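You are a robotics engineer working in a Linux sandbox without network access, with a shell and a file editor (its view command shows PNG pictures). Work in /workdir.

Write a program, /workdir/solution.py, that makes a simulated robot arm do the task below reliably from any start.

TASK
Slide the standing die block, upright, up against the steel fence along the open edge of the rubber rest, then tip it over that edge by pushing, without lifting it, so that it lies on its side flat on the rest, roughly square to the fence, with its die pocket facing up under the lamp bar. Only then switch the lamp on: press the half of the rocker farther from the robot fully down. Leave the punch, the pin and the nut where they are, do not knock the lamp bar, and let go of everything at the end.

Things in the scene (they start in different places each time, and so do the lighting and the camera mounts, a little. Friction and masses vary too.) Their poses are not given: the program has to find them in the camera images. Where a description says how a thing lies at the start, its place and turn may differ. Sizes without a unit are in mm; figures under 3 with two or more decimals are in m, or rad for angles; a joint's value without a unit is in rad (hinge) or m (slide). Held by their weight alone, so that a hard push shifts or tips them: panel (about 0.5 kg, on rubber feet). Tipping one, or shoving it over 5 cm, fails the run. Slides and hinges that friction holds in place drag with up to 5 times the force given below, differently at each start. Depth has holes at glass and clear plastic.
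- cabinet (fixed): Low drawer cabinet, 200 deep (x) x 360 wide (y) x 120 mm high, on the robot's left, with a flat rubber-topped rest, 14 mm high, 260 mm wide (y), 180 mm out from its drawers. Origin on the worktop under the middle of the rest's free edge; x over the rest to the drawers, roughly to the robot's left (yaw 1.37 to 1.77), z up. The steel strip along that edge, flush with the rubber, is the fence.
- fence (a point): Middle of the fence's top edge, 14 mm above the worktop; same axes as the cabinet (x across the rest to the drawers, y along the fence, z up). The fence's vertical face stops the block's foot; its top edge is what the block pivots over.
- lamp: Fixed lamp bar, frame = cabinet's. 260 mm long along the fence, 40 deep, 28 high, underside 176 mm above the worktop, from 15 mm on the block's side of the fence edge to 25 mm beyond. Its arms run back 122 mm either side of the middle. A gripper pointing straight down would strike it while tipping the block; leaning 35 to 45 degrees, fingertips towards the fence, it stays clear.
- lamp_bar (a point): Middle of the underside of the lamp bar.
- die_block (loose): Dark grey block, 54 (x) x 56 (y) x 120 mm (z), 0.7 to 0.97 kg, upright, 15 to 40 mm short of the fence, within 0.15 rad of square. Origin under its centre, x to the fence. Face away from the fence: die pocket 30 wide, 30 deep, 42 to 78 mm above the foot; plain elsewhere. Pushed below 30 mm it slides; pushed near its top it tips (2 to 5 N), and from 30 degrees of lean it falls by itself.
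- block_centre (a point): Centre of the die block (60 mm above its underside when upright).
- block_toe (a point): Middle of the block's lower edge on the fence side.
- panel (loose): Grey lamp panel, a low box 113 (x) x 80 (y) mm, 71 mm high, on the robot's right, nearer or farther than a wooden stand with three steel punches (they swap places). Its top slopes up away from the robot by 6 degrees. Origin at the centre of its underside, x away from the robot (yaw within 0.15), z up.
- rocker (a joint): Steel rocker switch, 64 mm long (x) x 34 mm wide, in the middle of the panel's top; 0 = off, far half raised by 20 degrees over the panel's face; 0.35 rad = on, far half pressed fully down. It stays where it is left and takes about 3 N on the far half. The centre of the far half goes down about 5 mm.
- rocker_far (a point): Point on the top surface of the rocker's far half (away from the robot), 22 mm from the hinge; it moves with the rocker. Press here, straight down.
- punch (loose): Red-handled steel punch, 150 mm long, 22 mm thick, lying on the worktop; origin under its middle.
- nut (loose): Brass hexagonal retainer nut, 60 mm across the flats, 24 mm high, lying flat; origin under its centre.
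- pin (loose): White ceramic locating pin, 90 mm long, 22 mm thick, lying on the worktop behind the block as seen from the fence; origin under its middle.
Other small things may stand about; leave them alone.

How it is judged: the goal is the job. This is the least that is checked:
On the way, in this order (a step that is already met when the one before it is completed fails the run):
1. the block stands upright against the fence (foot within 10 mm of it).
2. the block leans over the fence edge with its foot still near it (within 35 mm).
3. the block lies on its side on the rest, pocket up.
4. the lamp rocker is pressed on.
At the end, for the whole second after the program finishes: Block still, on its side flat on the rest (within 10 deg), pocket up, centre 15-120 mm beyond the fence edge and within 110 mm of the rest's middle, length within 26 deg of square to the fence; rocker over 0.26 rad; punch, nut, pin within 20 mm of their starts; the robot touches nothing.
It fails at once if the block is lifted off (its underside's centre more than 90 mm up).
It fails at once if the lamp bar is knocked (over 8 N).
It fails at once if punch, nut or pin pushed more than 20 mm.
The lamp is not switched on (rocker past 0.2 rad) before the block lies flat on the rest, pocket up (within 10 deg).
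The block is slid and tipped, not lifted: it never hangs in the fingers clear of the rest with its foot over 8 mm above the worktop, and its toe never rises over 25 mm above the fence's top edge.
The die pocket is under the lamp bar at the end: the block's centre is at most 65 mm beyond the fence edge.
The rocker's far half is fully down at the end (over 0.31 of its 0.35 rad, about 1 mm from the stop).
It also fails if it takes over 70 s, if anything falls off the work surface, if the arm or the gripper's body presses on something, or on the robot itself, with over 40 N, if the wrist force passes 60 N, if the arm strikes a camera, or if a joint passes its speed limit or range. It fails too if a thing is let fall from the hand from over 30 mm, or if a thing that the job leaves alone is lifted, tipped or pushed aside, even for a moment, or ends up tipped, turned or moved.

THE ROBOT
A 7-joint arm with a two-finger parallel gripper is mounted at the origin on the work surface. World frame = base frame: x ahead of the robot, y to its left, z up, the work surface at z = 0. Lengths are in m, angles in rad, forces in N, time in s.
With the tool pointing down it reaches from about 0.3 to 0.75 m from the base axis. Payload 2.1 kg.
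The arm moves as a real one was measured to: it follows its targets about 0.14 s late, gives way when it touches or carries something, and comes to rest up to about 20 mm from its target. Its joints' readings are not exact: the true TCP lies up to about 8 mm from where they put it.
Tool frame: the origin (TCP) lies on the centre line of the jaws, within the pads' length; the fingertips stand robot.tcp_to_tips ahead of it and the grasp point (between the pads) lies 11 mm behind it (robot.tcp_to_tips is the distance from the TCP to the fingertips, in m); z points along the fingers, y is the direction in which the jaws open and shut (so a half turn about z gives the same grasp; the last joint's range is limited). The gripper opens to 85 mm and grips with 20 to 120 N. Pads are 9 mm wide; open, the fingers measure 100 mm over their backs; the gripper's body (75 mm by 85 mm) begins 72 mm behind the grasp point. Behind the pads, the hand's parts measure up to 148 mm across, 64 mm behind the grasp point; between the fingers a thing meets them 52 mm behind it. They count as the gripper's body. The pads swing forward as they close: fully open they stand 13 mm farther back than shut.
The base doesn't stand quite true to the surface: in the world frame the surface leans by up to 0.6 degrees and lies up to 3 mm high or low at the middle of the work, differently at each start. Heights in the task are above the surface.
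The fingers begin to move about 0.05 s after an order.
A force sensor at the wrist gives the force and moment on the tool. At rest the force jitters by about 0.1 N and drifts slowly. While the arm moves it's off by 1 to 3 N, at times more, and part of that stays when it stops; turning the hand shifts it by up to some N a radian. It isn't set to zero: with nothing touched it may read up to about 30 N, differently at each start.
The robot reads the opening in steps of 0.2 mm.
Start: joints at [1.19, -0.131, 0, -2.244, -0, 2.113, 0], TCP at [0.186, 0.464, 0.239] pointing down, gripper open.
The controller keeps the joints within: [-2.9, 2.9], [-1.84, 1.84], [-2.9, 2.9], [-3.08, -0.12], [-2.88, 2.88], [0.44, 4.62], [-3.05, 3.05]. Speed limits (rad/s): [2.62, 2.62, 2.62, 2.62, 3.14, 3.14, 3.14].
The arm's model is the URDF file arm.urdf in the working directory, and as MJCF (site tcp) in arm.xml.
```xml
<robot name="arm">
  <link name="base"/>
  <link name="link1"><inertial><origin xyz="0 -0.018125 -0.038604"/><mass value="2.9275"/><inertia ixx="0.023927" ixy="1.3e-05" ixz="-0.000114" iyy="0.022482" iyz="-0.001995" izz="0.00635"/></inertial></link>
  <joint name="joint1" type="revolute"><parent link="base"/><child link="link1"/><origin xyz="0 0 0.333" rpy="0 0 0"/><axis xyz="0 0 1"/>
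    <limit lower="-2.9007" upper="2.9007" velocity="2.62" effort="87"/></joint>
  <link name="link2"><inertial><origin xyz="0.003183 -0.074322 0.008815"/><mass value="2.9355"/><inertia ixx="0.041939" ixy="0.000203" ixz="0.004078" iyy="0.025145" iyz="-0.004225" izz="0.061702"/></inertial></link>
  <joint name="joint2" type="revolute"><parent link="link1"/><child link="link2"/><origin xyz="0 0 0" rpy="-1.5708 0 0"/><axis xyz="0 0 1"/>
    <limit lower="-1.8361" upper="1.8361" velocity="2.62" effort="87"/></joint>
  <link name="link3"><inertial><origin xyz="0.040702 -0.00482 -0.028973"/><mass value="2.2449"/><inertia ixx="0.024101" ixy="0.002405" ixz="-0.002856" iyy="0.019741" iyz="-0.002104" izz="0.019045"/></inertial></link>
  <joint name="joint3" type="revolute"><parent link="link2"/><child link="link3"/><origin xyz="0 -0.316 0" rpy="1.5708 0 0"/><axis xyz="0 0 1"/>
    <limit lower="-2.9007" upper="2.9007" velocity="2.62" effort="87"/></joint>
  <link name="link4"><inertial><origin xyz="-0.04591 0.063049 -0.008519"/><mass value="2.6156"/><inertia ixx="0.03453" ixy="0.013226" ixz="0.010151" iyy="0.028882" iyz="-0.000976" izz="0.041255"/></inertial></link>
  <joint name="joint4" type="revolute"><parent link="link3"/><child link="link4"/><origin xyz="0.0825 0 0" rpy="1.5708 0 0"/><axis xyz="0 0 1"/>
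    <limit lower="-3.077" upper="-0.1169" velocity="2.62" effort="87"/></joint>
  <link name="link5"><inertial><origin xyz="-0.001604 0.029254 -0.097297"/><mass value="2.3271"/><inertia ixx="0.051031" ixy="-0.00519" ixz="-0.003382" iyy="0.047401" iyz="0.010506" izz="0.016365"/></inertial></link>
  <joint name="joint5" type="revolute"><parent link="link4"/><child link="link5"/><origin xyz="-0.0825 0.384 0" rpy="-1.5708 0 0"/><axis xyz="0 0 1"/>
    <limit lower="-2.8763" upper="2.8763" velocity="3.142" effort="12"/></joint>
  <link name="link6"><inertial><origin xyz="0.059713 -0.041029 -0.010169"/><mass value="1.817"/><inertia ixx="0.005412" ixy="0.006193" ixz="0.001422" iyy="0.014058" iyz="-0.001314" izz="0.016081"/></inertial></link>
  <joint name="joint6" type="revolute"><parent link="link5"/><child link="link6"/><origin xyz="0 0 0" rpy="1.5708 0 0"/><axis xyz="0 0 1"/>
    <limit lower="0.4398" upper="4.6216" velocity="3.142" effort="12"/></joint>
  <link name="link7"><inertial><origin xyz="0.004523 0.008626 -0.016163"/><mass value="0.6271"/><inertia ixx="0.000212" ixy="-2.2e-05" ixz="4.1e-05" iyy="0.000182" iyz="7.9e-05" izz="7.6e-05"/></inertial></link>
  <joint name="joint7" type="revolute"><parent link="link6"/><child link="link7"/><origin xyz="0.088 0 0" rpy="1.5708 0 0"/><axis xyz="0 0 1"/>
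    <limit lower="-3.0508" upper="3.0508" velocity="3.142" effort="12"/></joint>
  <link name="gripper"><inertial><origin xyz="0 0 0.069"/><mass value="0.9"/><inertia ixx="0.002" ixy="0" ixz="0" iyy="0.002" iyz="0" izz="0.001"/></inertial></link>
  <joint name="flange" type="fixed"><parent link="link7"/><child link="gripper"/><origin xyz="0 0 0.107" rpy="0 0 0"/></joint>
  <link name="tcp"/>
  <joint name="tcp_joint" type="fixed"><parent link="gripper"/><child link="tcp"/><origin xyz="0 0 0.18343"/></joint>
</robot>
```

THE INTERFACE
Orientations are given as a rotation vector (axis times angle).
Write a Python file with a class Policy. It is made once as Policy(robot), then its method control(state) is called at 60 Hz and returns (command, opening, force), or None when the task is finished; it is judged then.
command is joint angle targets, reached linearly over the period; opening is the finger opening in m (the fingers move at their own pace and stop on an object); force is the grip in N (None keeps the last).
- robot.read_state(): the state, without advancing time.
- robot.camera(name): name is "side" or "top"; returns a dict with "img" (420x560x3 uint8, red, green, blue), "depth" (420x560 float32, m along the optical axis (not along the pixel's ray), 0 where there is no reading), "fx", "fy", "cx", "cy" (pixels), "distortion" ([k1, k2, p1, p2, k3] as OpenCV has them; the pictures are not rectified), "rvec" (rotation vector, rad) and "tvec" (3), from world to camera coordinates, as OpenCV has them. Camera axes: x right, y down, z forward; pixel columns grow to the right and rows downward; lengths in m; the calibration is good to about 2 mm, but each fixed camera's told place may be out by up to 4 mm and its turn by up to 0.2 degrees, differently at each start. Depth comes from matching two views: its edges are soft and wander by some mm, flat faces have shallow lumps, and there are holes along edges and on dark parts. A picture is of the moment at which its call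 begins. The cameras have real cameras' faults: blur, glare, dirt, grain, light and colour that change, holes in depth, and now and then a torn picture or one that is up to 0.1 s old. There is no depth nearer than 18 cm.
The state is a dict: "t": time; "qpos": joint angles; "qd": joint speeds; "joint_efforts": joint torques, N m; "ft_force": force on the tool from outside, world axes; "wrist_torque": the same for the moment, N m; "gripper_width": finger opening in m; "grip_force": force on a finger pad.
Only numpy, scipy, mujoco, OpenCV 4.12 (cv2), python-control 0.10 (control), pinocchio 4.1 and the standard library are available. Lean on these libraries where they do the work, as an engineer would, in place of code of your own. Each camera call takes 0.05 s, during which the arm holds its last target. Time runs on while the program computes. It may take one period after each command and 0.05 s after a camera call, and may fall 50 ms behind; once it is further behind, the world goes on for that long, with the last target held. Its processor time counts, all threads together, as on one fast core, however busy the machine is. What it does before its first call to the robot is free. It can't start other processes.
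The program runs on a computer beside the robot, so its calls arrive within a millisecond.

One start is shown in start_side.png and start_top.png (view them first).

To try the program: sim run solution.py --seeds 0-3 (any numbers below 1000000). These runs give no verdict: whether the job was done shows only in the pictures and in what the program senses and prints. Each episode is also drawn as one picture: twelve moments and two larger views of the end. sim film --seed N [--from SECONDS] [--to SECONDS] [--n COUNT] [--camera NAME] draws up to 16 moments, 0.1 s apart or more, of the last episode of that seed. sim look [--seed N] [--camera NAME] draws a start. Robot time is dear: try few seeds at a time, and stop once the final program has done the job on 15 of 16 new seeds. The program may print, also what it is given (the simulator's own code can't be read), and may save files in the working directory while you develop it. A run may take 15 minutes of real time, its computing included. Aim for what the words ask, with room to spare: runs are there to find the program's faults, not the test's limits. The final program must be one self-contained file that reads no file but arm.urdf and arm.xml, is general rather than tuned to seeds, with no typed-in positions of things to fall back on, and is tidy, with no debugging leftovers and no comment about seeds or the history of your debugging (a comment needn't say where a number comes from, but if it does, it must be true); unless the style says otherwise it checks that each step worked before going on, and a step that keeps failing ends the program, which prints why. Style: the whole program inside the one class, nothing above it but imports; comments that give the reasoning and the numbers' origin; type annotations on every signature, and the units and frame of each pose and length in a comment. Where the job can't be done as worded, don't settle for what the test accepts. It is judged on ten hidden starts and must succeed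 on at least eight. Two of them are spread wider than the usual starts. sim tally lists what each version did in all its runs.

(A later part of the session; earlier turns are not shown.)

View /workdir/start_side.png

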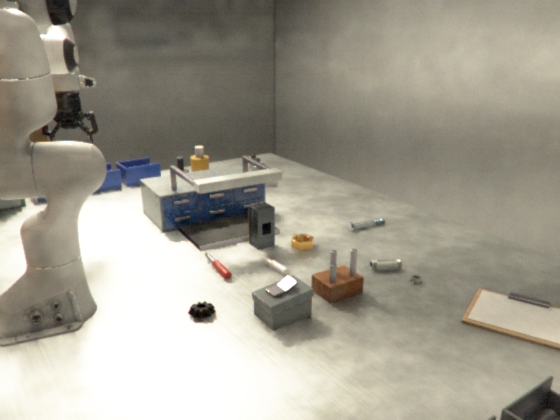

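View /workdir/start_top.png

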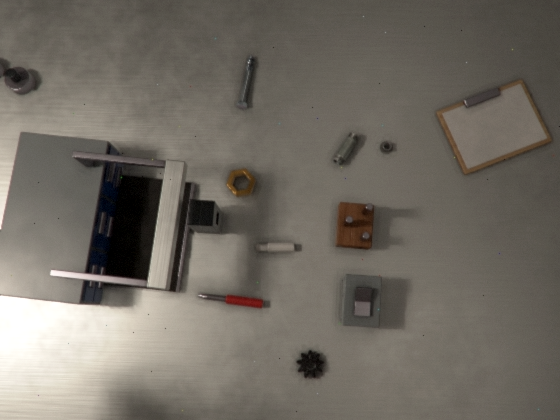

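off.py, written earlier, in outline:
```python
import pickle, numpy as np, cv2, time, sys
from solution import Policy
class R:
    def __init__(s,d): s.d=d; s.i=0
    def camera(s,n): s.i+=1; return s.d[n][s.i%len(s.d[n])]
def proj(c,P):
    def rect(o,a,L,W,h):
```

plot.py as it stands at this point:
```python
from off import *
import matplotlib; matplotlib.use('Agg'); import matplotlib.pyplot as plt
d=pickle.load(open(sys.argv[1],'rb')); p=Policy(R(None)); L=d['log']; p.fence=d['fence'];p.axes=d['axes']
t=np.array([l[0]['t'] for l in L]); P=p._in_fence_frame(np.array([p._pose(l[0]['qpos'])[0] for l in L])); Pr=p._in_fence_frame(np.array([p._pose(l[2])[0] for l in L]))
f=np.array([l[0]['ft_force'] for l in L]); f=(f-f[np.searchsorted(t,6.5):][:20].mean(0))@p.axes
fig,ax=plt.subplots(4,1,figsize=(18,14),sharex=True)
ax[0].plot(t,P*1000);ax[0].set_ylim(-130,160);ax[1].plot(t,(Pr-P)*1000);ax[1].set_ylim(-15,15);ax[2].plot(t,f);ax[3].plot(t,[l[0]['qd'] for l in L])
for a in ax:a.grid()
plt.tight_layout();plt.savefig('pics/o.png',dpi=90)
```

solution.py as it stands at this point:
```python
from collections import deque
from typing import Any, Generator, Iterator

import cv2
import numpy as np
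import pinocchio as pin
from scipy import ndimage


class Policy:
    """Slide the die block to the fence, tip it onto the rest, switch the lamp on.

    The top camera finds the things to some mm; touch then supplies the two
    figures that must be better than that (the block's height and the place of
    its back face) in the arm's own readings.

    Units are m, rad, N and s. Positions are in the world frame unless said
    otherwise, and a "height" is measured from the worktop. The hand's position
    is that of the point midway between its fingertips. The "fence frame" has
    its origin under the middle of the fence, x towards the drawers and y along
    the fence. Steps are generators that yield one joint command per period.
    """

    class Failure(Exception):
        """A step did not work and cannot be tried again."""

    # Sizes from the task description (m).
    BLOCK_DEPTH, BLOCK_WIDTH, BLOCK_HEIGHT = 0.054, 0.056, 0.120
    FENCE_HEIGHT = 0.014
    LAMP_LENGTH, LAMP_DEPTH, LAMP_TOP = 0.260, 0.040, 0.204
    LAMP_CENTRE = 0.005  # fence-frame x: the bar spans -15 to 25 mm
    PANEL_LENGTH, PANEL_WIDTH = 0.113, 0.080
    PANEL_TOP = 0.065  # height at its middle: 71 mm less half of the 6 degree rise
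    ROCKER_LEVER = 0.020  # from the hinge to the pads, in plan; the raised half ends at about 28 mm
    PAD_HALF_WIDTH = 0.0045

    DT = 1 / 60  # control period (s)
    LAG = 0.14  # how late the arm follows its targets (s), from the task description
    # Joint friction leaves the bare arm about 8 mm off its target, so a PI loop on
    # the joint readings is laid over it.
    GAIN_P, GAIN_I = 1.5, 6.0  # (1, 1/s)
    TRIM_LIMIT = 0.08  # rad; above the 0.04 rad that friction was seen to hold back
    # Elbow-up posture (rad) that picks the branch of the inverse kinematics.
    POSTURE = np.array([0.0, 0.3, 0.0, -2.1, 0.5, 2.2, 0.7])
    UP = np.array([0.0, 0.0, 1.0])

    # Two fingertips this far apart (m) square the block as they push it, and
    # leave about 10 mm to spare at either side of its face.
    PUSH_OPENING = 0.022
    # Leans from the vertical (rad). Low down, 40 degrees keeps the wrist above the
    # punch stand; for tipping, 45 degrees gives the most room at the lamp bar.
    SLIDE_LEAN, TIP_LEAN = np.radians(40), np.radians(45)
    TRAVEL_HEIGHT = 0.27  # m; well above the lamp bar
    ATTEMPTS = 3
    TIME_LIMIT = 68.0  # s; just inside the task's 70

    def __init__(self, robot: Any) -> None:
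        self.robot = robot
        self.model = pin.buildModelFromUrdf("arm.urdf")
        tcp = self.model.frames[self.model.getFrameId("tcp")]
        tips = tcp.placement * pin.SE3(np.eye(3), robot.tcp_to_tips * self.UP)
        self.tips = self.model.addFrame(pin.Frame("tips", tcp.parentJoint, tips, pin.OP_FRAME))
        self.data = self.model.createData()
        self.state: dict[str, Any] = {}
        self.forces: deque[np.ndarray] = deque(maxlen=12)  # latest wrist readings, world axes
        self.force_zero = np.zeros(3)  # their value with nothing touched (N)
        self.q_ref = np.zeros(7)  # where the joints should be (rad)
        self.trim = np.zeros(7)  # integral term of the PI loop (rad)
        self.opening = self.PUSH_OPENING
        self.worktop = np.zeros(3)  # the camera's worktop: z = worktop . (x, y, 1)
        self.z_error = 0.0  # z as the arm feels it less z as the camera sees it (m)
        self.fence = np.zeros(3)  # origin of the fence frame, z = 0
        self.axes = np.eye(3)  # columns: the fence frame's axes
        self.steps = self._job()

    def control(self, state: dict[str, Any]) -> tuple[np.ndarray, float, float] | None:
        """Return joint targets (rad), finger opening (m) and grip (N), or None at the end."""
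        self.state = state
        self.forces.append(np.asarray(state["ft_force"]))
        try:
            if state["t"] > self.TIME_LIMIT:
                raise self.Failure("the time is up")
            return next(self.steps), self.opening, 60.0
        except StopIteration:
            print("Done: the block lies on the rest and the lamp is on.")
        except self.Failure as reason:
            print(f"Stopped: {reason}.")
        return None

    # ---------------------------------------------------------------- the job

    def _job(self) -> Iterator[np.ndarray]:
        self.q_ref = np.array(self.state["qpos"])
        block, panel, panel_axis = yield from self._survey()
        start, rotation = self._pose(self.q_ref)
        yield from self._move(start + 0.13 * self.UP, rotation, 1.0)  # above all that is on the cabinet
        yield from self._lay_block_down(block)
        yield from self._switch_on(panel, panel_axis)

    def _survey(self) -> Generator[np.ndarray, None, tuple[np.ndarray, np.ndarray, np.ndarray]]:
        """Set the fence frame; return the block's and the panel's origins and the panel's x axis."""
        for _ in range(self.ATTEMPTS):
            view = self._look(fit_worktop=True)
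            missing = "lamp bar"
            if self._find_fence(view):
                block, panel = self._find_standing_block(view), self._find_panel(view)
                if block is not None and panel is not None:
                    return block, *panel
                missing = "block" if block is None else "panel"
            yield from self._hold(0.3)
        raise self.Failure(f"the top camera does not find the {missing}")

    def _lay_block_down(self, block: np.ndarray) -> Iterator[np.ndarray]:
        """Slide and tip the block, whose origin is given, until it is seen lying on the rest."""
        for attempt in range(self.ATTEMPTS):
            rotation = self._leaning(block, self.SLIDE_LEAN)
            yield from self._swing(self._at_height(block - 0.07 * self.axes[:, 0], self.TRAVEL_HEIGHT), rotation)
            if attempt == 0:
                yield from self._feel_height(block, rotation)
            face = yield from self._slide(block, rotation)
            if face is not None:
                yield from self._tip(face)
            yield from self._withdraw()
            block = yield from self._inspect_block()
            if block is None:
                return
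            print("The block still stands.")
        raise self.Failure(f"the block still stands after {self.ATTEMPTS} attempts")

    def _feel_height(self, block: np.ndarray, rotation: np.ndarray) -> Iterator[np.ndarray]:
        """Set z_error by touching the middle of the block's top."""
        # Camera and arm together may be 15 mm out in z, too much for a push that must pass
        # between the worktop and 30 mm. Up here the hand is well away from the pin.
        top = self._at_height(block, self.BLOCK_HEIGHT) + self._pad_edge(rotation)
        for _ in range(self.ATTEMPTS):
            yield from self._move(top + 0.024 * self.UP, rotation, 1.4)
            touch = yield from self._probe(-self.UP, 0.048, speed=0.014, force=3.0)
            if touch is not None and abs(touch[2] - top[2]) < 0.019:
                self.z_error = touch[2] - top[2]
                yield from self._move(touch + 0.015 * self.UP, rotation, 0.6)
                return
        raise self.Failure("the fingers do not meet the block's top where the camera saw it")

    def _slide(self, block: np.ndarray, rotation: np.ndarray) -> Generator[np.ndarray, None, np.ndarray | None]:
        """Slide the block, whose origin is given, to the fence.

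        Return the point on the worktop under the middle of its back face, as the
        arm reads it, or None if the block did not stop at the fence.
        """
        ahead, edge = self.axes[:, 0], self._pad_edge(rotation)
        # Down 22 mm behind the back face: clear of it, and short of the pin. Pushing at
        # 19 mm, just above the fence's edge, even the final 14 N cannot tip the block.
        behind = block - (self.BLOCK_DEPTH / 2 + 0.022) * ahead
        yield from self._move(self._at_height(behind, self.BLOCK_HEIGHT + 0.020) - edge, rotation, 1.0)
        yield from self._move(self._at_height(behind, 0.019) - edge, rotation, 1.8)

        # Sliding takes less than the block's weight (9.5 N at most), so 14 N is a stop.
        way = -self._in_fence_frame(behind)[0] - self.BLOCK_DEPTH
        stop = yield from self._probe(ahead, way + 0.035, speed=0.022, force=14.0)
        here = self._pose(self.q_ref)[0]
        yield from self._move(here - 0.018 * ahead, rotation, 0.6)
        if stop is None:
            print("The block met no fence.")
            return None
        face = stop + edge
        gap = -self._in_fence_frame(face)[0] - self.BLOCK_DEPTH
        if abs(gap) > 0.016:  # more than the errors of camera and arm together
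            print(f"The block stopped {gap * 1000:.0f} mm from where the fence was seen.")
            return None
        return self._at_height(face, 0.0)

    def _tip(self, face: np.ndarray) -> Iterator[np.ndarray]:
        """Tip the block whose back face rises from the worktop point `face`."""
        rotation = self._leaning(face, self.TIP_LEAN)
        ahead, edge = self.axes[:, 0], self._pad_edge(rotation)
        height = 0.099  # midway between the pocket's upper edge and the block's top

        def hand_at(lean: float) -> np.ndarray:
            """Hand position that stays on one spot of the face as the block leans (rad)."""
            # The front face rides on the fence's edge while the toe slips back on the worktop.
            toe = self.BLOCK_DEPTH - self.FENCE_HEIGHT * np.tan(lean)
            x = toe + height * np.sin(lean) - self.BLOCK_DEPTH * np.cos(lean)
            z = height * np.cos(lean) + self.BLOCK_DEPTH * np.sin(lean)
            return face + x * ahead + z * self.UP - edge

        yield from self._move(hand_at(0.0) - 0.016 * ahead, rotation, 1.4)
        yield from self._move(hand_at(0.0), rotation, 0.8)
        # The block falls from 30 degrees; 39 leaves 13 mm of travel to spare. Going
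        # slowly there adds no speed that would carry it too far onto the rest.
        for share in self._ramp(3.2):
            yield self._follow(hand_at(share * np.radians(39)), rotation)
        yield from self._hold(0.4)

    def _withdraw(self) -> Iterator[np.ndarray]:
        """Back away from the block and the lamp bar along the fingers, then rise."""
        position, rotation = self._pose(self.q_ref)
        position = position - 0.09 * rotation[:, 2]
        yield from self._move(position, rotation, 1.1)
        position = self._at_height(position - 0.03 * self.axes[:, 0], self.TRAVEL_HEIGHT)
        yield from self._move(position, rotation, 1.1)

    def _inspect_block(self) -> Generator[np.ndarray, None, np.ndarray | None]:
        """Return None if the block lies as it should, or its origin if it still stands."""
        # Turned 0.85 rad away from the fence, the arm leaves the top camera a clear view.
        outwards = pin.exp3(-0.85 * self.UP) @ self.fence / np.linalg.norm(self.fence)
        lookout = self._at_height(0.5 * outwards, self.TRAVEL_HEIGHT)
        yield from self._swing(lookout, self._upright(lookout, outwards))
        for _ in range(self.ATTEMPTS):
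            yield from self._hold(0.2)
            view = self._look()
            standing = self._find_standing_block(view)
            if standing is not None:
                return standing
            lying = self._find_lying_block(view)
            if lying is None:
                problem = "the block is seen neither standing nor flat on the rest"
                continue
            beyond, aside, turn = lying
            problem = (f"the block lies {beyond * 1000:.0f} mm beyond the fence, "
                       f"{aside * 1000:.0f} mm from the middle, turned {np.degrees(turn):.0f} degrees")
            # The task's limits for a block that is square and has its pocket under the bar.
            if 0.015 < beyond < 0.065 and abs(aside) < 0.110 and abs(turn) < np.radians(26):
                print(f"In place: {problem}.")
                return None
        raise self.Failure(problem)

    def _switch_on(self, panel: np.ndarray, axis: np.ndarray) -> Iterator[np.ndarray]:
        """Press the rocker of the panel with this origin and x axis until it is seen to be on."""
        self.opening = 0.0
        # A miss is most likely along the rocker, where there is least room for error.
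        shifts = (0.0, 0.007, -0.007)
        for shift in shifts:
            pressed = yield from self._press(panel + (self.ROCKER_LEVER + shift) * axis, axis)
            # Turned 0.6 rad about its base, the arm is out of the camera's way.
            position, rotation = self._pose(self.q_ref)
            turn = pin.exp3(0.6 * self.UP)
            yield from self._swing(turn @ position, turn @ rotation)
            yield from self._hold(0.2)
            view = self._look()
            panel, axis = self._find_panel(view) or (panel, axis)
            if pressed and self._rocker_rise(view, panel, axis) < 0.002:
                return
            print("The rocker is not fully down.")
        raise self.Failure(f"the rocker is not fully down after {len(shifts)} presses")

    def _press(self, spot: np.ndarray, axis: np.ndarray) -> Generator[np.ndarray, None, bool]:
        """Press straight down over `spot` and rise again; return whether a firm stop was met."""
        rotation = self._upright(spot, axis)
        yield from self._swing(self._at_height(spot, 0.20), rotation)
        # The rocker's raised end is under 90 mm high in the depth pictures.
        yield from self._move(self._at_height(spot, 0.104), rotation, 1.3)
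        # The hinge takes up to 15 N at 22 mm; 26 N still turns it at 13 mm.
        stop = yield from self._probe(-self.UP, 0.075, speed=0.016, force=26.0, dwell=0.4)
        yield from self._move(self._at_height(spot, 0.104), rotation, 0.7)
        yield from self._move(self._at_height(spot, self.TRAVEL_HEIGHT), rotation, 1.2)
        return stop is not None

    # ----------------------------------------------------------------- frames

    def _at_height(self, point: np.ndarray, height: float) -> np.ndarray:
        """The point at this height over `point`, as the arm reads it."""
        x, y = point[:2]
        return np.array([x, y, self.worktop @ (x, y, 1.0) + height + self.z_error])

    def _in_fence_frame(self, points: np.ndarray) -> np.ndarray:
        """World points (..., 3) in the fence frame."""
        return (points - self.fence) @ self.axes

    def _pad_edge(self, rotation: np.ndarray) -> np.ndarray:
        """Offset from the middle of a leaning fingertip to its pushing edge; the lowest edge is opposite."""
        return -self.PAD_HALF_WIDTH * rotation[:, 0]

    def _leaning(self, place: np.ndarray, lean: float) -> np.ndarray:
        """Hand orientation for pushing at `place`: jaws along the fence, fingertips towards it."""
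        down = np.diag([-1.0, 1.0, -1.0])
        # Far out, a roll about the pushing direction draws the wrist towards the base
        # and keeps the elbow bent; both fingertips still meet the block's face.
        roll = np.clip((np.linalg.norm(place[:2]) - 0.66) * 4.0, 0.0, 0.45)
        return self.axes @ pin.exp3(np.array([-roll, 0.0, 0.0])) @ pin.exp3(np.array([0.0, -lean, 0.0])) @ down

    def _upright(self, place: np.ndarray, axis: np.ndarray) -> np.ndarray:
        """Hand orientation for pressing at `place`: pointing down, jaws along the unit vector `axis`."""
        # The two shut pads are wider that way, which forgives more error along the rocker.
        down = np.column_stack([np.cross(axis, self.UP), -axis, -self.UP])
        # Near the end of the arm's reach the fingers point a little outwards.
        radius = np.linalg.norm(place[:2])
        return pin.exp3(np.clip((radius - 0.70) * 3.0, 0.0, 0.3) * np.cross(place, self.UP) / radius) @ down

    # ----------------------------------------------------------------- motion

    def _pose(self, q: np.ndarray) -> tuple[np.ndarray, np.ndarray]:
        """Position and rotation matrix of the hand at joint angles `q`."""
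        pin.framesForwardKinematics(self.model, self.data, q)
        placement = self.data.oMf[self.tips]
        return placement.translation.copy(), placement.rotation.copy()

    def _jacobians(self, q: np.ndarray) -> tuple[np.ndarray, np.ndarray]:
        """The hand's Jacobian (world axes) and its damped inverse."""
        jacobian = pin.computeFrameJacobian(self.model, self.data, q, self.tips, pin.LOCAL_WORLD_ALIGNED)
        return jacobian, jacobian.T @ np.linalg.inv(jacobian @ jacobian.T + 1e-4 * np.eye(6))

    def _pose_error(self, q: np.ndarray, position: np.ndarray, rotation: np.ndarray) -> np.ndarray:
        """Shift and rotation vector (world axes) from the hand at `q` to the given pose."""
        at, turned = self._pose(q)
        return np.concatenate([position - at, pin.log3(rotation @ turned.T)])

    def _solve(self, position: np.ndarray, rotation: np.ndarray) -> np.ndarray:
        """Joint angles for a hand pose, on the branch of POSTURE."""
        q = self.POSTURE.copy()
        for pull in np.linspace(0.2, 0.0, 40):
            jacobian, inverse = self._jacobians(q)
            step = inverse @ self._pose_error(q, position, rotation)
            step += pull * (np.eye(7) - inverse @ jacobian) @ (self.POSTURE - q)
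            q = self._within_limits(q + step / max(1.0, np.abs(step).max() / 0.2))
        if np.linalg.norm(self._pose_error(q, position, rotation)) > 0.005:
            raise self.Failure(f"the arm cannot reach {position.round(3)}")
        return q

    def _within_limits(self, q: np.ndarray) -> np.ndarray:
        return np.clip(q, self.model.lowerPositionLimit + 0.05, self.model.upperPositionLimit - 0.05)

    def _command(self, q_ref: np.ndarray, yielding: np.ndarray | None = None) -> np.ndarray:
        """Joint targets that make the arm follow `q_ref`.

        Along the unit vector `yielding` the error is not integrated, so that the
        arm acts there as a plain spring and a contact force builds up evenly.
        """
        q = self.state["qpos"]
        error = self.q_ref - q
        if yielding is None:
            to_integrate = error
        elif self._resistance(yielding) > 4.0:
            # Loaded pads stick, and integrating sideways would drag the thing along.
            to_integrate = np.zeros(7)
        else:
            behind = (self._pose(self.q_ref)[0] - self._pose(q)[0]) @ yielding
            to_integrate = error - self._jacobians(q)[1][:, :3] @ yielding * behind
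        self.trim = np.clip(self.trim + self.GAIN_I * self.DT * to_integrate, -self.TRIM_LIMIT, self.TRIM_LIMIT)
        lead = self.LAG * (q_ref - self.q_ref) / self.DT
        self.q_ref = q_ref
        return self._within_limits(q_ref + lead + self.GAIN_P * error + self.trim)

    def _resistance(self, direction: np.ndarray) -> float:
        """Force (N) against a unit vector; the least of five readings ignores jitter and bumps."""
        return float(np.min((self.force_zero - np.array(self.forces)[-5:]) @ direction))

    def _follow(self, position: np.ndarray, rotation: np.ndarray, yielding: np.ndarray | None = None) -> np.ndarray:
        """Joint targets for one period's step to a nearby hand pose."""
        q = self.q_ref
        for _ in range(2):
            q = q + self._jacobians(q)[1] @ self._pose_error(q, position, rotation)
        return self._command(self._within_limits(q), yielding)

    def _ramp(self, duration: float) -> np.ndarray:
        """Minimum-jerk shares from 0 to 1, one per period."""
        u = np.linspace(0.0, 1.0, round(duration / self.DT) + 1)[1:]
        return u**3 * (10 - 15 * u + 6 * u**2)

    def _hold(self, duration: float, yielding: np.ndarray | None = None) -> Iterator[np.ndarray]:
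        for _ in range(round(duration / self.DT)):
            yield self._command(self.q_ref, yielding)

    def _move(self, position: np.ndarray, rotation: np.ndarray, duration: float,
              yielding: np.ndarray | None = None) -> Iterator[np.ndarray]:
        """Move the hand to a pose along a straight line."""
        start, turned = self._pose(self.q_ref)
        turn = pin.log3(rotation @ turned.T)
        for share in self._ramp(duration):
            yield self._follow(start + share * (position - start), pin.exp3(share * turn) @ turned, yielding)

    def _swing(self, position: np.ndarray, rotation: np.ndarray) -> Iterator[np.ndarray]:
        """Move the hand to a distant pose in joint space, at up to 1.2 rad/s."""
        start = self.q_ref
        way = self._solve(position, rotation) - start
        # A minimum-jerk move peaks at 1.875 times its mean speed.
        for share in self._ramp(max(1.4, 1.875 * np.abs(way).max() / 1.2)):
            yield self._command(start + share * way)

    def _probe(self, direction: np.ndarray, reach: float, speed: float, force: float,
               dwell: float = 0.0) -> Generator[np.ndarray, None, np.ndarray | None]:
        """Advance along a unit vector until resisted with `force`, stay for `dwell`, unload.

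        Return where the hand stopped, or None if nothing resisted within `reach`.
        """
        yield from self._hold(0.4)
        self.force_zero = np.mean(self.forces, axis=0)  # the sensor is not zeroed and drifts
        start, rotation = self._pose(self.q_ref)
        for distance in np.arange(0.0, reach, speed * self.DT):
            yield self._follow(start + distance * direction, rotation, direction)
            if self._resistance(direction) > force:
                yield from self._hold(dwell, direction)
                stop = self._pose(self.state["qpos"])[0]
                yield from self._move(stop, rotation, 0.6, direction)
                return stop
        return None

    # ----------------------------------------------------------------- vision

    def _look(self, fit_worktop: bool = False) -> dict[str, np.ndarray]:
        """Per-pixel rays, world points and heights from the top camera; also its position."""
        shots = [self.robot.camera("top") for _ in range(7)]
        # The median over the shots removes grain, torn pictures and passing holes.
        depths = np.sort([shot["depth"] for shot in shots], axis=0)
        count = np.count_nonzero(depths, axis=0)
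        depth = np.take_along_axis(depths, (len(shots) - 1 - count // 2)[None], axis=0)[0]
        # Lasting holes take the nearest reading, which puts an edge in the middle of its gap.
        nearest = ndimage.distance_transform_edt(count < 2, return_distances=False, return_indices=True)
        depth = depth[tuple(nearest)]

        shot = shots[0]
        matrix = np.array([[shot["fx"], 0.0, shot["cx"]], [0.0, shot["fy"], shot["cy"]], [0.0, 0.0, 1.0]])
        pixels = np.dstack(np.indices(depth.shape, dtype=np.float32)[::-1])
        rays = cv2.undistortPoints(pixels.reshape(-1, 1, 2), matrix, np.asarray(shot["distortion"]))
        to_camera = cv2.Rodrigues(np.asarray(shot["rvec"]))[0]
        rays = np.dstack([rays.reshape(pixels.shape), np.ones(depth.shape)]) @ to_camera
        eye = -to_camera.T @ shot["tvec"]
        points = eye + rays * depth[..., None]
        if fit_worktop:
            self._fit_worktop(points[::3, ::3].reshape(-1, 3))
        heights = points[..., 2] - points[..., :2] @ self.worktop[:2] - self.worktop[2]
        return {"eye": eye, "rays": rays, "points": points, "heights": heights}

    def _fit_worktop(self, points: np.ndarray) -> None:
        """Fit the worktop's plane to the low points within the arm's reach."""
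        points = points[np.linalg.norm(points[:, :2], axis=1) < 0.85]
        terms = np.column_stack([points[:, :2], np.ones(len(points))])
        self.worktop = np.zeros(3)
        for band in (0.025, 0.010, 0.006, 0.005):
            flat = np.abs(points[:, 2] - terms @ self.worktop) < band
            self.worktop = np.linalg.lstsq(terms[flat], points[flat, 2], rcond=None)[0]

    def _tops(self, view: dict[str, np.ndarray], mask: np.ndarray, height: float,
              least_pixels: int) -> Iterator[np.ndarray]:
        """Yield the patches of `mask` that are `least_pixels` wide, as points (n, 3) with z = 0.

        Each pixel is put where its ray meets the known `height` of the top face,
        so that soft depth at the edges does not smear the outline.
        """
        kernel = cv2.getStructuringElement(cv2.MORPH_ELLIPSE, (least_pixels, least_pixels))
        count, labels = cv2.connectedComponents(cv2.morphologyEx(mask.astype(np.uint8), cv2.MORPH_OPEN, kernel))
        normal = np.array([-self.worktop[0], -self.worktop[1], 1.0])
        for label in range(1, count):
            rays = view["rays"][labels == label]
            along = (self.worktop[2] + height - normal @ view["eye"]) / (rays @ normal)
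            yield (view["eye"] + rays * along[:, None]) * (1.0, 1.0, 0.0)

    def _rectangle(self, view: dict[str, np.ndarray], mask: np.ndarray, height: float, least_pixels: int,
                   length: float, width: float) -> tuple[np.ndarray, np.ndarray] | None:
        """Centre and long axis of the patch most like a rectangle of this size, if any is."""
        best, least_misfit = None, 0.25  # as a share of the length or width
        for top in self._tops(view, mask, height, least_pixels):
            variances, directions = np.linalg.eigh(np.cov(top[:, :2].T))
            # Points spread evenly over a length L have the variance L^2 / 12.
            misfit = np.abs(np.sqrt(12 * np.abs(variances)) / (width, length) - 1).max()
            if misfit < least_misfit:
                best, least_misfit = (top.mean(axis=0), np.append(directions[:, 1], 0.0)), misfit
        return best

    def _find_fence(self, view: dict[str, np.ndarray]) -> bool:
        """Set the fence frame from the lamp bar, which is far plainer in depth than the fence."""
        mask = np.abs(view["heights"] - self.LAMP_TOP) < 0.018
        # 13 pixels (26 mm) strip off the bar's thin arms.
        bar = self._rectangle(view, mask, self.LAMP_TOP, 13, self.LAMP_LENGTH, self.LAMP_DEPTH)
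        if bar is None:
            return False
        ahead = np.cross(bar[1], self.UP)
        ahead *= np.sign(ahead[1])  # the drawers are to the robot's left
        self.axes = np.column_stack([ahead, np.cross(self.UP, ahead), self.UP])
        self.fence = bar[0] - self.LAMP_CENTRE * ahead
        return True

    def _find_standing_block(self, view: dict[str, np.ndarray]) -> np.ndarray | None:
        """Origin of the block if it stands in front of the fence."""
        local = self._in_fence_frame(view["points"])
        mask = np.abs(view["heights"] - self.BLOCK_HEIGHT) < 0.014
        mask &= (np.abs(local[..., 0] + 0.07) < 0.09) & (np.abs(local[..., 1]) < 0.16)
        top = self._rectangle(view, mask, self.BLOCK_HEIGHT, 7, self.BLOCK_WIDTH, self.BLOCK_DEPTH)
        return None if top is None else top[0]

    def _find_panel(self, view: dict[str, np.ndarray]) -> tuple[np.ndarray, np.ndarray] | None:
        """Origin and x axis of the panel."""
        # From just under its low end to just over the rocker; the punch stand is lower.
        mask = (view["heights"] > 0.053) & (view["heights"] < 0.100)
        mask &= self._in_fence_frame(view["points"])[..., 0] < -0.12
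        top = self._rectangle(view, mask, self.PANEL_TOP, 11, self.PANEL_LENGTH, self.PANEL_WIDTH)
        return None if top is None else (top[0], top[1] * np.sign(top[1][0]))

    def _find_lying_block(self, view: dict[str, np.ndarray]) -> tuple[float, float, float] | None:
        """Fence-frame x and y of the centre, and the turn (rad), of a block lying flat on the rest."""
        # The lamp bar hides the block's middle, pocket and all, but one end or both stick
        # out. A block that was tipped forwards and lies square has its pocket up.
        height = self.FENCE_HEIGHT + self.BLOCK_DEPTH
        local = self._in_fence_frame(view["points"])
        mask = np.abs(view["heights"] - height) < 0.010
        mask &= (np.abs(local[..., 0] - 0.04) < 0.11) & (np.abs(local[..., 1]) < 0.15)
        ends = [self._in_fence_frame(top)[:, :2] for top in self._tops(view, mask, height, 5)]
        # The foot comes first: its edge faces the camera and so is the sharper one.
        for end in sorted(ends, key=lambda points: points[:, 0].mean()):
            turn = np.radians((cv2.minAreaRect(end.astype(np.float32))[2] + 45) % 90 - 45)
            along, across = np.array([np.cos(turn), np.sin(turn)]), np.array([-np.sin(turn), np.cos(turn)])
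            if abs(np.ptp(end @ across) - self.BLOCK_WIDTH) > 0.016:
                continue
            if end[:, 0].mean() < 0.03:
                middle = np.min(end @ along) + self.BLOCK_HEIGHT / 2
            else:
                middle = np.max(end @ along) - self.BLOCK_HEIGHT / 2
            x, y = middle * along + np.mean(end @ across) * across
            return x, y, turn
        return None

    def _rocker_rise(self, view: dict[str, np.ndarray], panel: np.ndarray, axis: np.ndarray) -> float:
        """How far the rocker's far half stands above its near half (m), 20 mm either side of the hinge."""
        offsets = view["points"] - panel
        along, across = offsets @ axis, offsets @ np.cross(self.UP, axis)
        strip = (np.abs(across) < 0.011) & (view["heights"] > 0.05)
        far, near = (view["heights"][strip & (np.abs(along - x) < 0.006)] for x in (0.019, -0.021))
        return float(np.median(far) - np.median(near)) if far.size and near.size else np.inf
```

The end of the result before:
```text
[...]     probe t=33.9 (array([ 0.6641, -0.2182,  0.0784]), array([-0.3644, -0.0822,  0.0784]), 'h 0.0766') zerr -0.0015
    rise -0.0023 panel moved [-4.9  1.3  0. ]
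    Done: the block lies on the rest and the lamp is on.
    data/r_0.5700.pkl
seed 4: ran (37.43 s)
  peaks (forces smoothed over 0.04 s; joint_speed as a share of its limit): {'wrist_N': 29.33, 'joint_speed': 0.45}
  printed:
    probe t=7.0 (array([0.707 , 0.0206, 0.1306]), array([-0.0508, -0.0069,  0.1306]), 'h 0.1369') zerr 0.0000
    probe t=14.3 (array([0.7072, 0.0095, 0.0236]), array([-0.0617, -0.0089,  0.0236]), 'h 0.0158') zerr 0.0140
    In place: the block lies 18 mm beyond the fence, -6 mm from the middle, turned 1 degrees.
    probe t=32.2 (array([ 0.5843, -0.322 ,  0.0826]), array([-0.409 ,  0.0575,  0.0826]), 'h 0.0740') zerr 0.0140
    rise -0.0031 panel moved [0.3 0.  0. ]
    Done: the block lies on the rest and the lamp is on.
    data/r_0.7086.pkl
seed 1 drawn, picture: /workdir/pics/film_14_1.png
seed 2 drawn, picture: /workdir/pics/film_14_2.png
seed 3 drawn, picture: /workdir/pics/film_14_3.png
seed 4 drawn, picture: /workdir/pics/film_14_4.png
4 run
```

```bash
cd /workdir; cat > plot2.py <<'E'
from off import *
import matplotlib; matplotlib.use('Agg'); import matplotlib.pyplot as plt
fig,ax=plt.subplots(3,len(sys.argv)-1,figsize=(20,12),squeeze=False)
for k,fn in enumerate(sys.argv[1:]):
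    d=pickle.load(open(fn,'rb')); p=Policy(R(None)); L=d['log']
    t=np.array([l[0]['t'] for l in L]); f=np.array([l[0]['ft_force'] for l in L]); i=np.argmax(f[:,2]); sl=slice(i-220,i+130)
    P=np.array([p._pose(l[0]['qpos'])[0] for l in L[sl]]); Pr=np.array([p._pose(l[2])[0] for l in L[sl]])
    ax[0,k].plot(t[sl],(P-Pr[0])*1000);ax[0,k].set_ylim(-25,15);ax[1,k].plot(t[sl],f[sl]-f[sl][:10].mean(0)); ax[2,k].plot(t[sl],[l[0]['gripper_width'] for l in L[sl]])
for a in ax.ravel():a.grid()
plt.tight_layout();plt.savefig('pics/o.png',dpi=80)
E
python plot2.py data/r_0.5700.pkl data/r_0.5910.pkl data/r_0.5914.pkl data/r_0.7086.pkl
```

View /workdir/pics/o.png

View /workdir/pics/film_14_4.png

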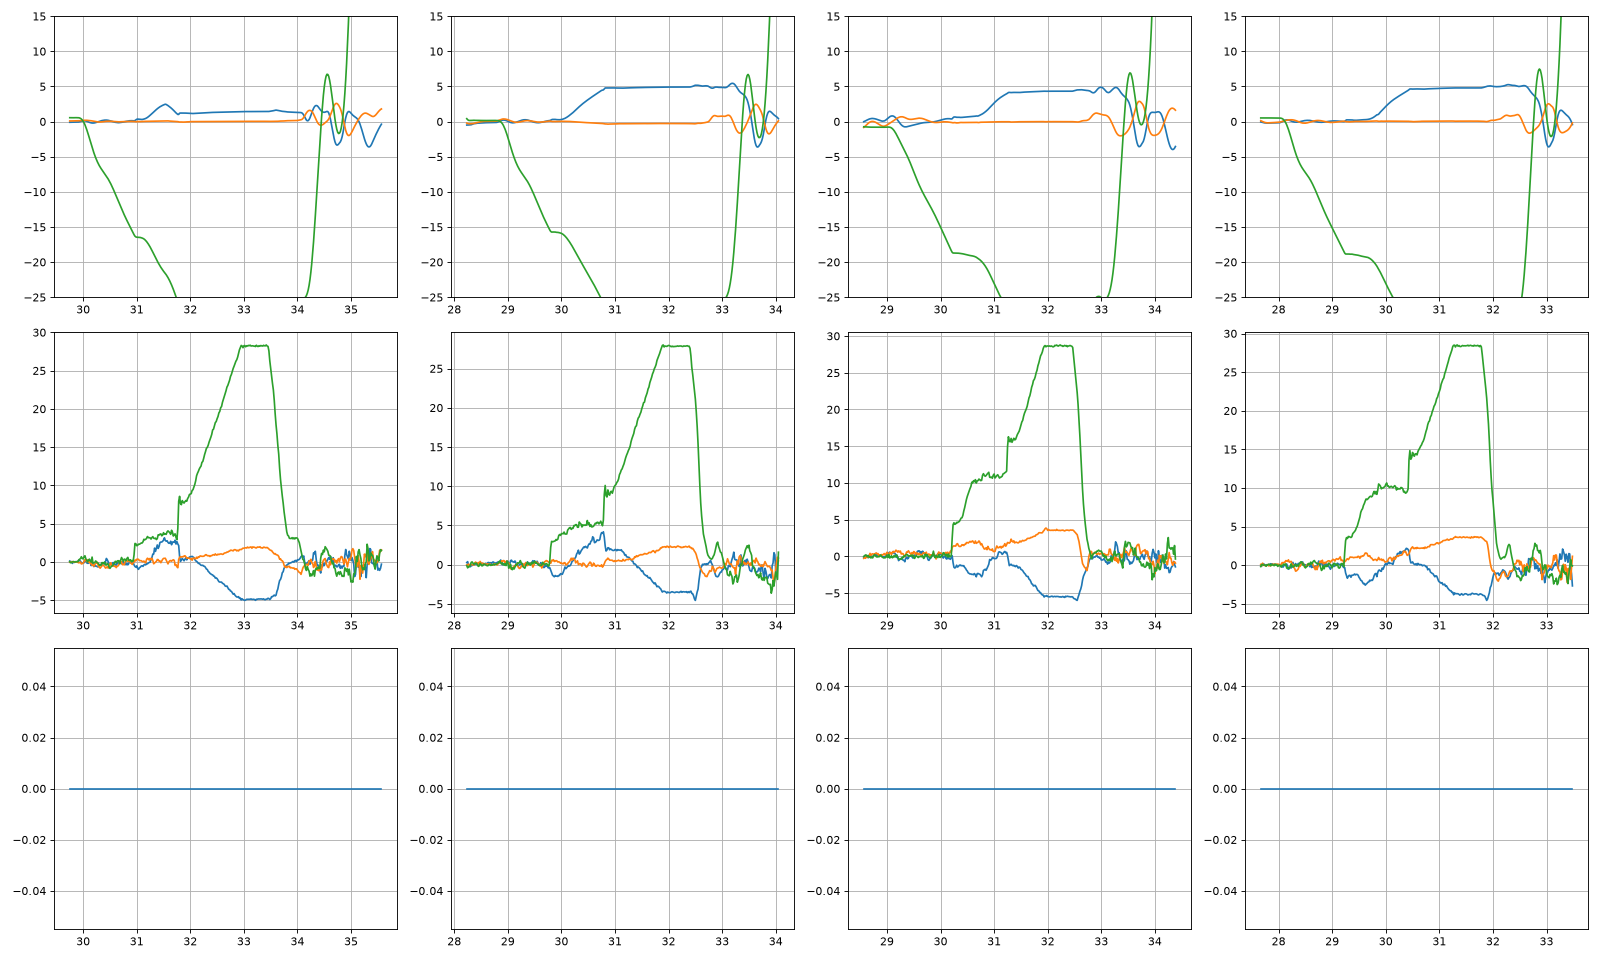

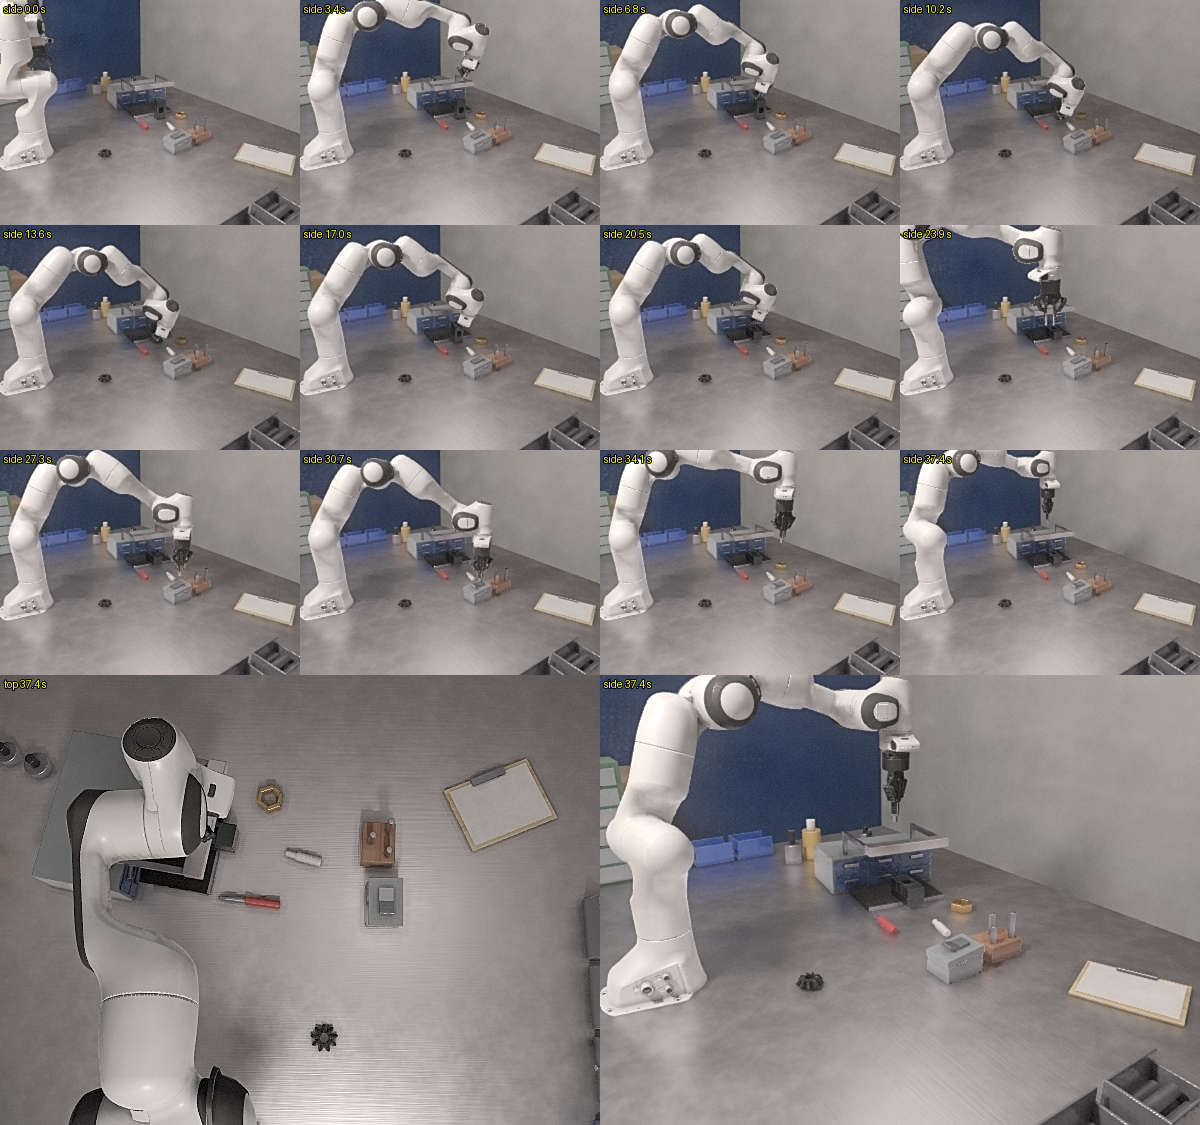

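```bash
cd /workdir; python - <<'E'
s=open('solution.py').read()
def between(a,b,new):
    global s
    i=s.index(a); j=s.index(b,i) if b else len(s); s=s[:i]+new+s[j:]
def rep(a,b):
    global s
    assert s.count(a)==1,a; s=s.replace(a,b)
rep("self._resistance(yielding) > 4.0","self._resistance(yielding) > 2.0")
rep('''        yield from self._lay_block_down(block)
''','''        lying = yield from self._lay_block_down(block)
        yield from self._seat(lying)
''')
between("    def _lay_block_down(","    def _feel_height(",'''    def _lay_block_down(self, block: np.ndarray) -> Generator[np.ndarray, None, np.ndarray]:
        """Slide and tip the block, whose origin is given; return its lying pose (see _find_lying_block)."""
        for attempt in range(self.ATTEMPTS):
            rotation = self._leaning(block, self.SLIDE_LEAN)
            yield from self._swing(self._at_height(block - 0.07 * self.axes[:, 0], self.TRAVEL_HEIGHT), rotation)
            if attempt == 0:
                yield from self._feel_height(block, rotation)
            face = yield from self._slide(block, rotation)
            if face is not None:
                yield from self._tip(face)
            yield from self._withdraw()
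            block, lying = yield from self._inspect_block()
            if lying is not None:
                return lying
            print("The block still stands.")
        raise self.Failure(f"the block still stands after {self.ATTEMPTS} attempts")

''')
rep("top + 0.024 * self.UP, rotation, 1.4)","top + 0.028 * self.UP, rotation, 1.4)")
rep("self._probe(-self.UP, 0.048, speed=0.014, force=3.0)","self._probe(-self.UP, 0.053, speed=0.015, force=3.0)")
rep("abs(touch[2] - top[2]) < 0.019","abs(touch[2] - top[2]) < 0.024")
rep("way + 0.035, speed","way + 0.020, speed")
rep('''            return None
        return self._at_height(face, 0.0)''','''            return None
        self.x_error = -gap
        return self._at_height(face, 0.0)''')
rep("        self.fence = np.zeros(3)","        self.x_error = 0.0  # the same for the fence's place along its frame's x (m)\n        self.fence = np.zeros(3)")
between("    def _withdraw(","    def _switch_on(",'''    def _seat(self, lying: np.ndarray) -> Iterator[np.ndarray]:
        """Push the block, lying at this pose, farther onto the rest if it fell short; check the result."""
        # The toe slips back as the block falls, which often leaves the centre only about 20 mm
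        # beyond the fence. At 30 mm it lies securely and the pocket still begins under the bar.
        wanted = 0.030
        if lying[0] < wanted - 0.004:
            yield from self._push_foot(lying[1], wanted - self.BLOCK_HEIGHT / 2)
            _, lying = yield from self._inspect_block()
            if lying is None:
                raise self.Failure("the block stands again")
        beyond, aside, turn = lying
        report = (f"centre {beyond * 1000:.0f} mm beyond the fence and {abs(aside) * 1000:.0f} mm "
                  f"from its middle, {abs(np.degrees(turn)):.0f} degrees off square")
        # The task's limits for a block that is square and has its pocket under the bar.
        if not (0.015 < beyond < 0.065 and abs(aside) < 0.110 and abs(turn) < np.radians(26)):
            raise self.Failure(f"the block lies badly: {report}")
        print(f"The block lies on the rest: {report}.")

    def _push_foot(self, aside: float, goal: float) -> Iterator[np.ndarray]:
        """Push the foot of the lying block, at fence-frame y = `aside`, to x = `goal`."""
        # Lying on the rest at all, the block overhangs the fence by less than half its length.
        start = -self.BLOCK_HEIGHT / 2 - 0.012
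        behind = self.fence + self.axes @ (start + self.x_error, aside, 0.0)
        rotation = self._leaning(behind, self.SLIDE_LEAN)
        yield from self._swing(self._at_height(behind - 0.03 * self.axes[:, 0], 0.20), rotation)
        # At 35 mm the fingers meet the lower half of the foot and pass well over the pin.
        yield from self._move(self._at_height(behind, 0.035) - self._pad_edge(rotation), rotation, 1.8)
        # 25 N is ample for the block's drag on the rubber, and gives up if it is jammed.
        yield from self._probe(self.axes[:, 0], goal - start, speed=0.025, force=25.0)
        yield from self._withdraw()

    def _withdraw(self) -> Iterator[np.ndarray]:
        """Back away from the block and the lamp bar along the fingers, then rise."""
        position, rotation = self._pose(self.q_ref)
        position = position - 0.09 * rotation[:, 2]
        yield from self._move(position, rotation, 1.1)
        position = self._at_height(position - 0.03 * self.axes[:, 0], self.TRAVEL_HEIGHT)
        yield from self._move(position, rotation, 1.1)

    def _inspect_block(self) -> Generator[np.ndarray, None, tuple[np.ndarray | None, np.ndarray | None]]:
        """Return the block's origin if it stands and its pose if it lies; the other is None."""
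        # Turned 0.85 rad away from the fence, the arm leaves the top camera a clear view.
        outwards = pin.exp3(-0.85 * self.UP) @ self.fence / np.linalg.norm(self.fence)
        lookout = self._at_height(0.5 * outwards, self.TRAVEL_HEIGHT)
        yield from self._swing(lookout, self._upright(lookout, outwards))
        for _ in range(self.ATTEMPTS):
            yield from self._hold(0.2)
            view = self._look()
            standing = self._find_standing_block(view)
            if standing is not None:
                return standing, None
            lying = self._find_lying_block(view)
            if lying is not None:
                return None, lying
        raise self.Failure("the block is seen neither standing nor flat on the rest")

''')
between("        Return where the hand stopped, or None","    # ----------------------------------------------------------------- vision",'''        Return where the hand was stopped, or None if it went the whole `reach`.
        """
        yield from self._hold(0.4)
        self.force_zero = np.mean(self.forces, axis=0)  # the sensor is not zeroed and drifts
        start, rotation = self._pose(self.q_ref)
        here, stopped = start, False
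        # Under load the hand trails its target, by about 25 mm at 28 N.
        for distance in np.arange(0.0, reach + 0.04, speed * self.DT):
            yield self._follow(start + distance * direction, rotation, direction)
            here = self._pose(self.state["qpos"])[0]
            stopped = self._resistance(direction) > force
            if stopped or (here - start) @ direction > reach:
                break
        yield from self._hold(dwell, direction)
        yield from self._move(here, rotation, 0.6, direction)
        return here if stopped else None

''')
rep("self._probe(-self.UP, 0.075, speed","self._probe(-self.UP, 0.045, speed")
rep("-> tuple[float, float, float] | None:","-> np.ndarray | None:")
rep("            return x, y, turn","            return np.array([x, y, turn])")
open('solution.py','w').write(s)
t=open('dbg_tail.py').read()
t=t.replace("    def control(",'''    def _find_lying_block(s, v):
        r = super()._find_lying_block(v); print('lying', None if r is None else r.round(4), 'xerr %.4f' % s.x_error); return r
    def control(''')
open('dbg_tail.py','w').write(t)
E
cat solution.py dbg_tail.py > dbg.py; sim run dbg.py --seeds 3-6
```

```text
seed 3: ran (49.52 s, 0.07 s of it while the program computed)
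  peaks (forces smoothed over 0.04 s; joint_speed as a share of its limit): {'wrist_N': 29.02, 'joint_speed': 0.46}
  printed:
    probe t=8.2 (array([0.5805, 0.0795, 0.1241]), array([-0.0641, -0.0084,  0.1241]), 'h 0.1214') zerr 0.0000
    probe t=16.3 (array([0.5799, 0.0878, 0.0172]), array([-0.0558, -0.0081,  0.0172]), 'h 0.0160') zerr -0.0015
    lying [ 0.0231 -0.0062  0.0177] xerr 0.0016
    probe t=32.9 None zerr -0.0015
    lying [ 0.0301 -0.0059  0.0185] xerr 0.0016
    The block lies on the rest: centre 30 mm beyond the fence and 6 mm from its middle, 1 degrees off square.
    probe t=44.2 (array([ 0.6663, -0.2181,  0.0785]), array([-0.3644, -0.0844,  0.0785]), 'h 0.0767') zerr -0.0015
    rise -0.0033 panel moved [-2.6  1.4  0. ]
    Done: the block lies on the rest and the lamp is on.
    data/r_0.5700.pkl
seed 4: ran (47.9 s, 0.07 s of it while the program computed)
  peaks (forces smoothed over 0.04 s; joint_speed as a share of its limit): {'wrist_N': 28.6, 'joint_speed': 0.45}
  printed:
    probe t=7.2 (array([0.7071, 0.0205, 0.1306]), array([-0.0508, -0.007 ,  0.1306]), 'h 0.1369') zerr 0.0000
    probe t=14.4 (array([0.7072, 0.0095, 0.0236]), array([-0.0617, -0.0089,  0.0236]), 'h 0.0158') zerr 0.0140
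    lying [ 0.0218 -0.0038  0.0726] xerr -0.0043
    probe t=31.1 None zerr 0.0140
    lying [ 0.0313 -0.0035  0.0815] xerr -0.0043
    The block lies on the rest: centre 31 mm beyond the fence and 4 mm from its middle, 5 degrees off square.
    probe t=42.6 (array([ 0.5843, -0.322 ,  0.0826]), array([-0.409 ,  0.0576,  0.0826]), 'h 0.0741') zerr 0.0140
    rise -0.0037 panel moved [-0.1 -0.1  0. ]
    Done: the block lies on the rest and the lamp is on.
    data/r_0.7086.pkl
seed 5: ran (38.44 s, 0.09 s of it while the program computed)
  peaks (forces smoothed over 0.04 s; joint_speed as a share of its limit): {'wrist_N': 28.48, 'joint_speed': 0.45}
  printed:
    probe t=7.5 (array([0.5969, 0.0203, 0.126 ]), array([-0.0644, -0.0081,  0.126 ]), 'h 0.1329') zerr 0.0000
    probe t=15.4 (array([0.5982, 0.0254, 0.019 ]), array([-0.0592, -0.0089,  0.019 ]), 'h 0.0158') zerr 0.0101
    lying [ 0.0264 -0.0059  0.0293] xerr -0.0017
    The block lies on the rest: centre 26 mm beyond the fence and 6 mm from its middle, 2 degrees off square.
    probe t=33.1 (array([ 0.629 , -0.3159,  0.0774]), array([-0.3962, -0.0712,  0.0774]), 'h 0.0775') zerr 0.0101
    rise -0.0024 panel moved [ 0.1 -0.4  0. ]
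    Done: the block lies on the rest and the lamp is on.
    data/r_0.5948.pkl
seed 6: ran (48.08 s, 0.06 s of it while the program computed)
  peaks (forces smoothed over 0.04 s; joint_speed as a share of its limit): {'wrist_N': 28.77, 'joint_speed': 0.47}
  printed:
    probe t=8.0 (array([0.5365, 0.1064, 0.1283]), array([-0.0391,  0.0082,  0.1283]), 'h 0.1216') zerr 0.0000
    probe t=14.9 (array([0.5358, 0.0889, 0.0209]), array([-0.0567,  0.0078,  0.0209]), 'h 0.0155') zerr -0.0013
    lying [0.0212 0.0093 0.0503] xerr 0.0008
    probe t=31.5 None zerr -0.0013
    lying [0.0315 0.0078 0.0101] xerr 0.0008
    The block lies on the rest: centre 32 mm beyond the fence and 8 mm from its middle, 1 degrees off square.
    probe t=42.8 (array([ 0.5939, -0.2038,  0.0809]), array([-0.3454, -0.0676,  0.0809]), 'h 0.0761') zerr -0.0013
    rise -0.0017 panel moved [ 0.9 -0.   0. ]
    Done: the block lies on the rest and the lamp is on.
    data/r_0.5470.pkl
seed 3 drawn, picture: /workdir/pics/film_18_3.png
seed 4 drawn, picture: /workdir/pics/film_18_4.png
seed 5 drawn, picture: /workdir/pics/film_18_5.png
seed 6 drawn, picture: /workdir/pics/film_18_6.png
4 run
```

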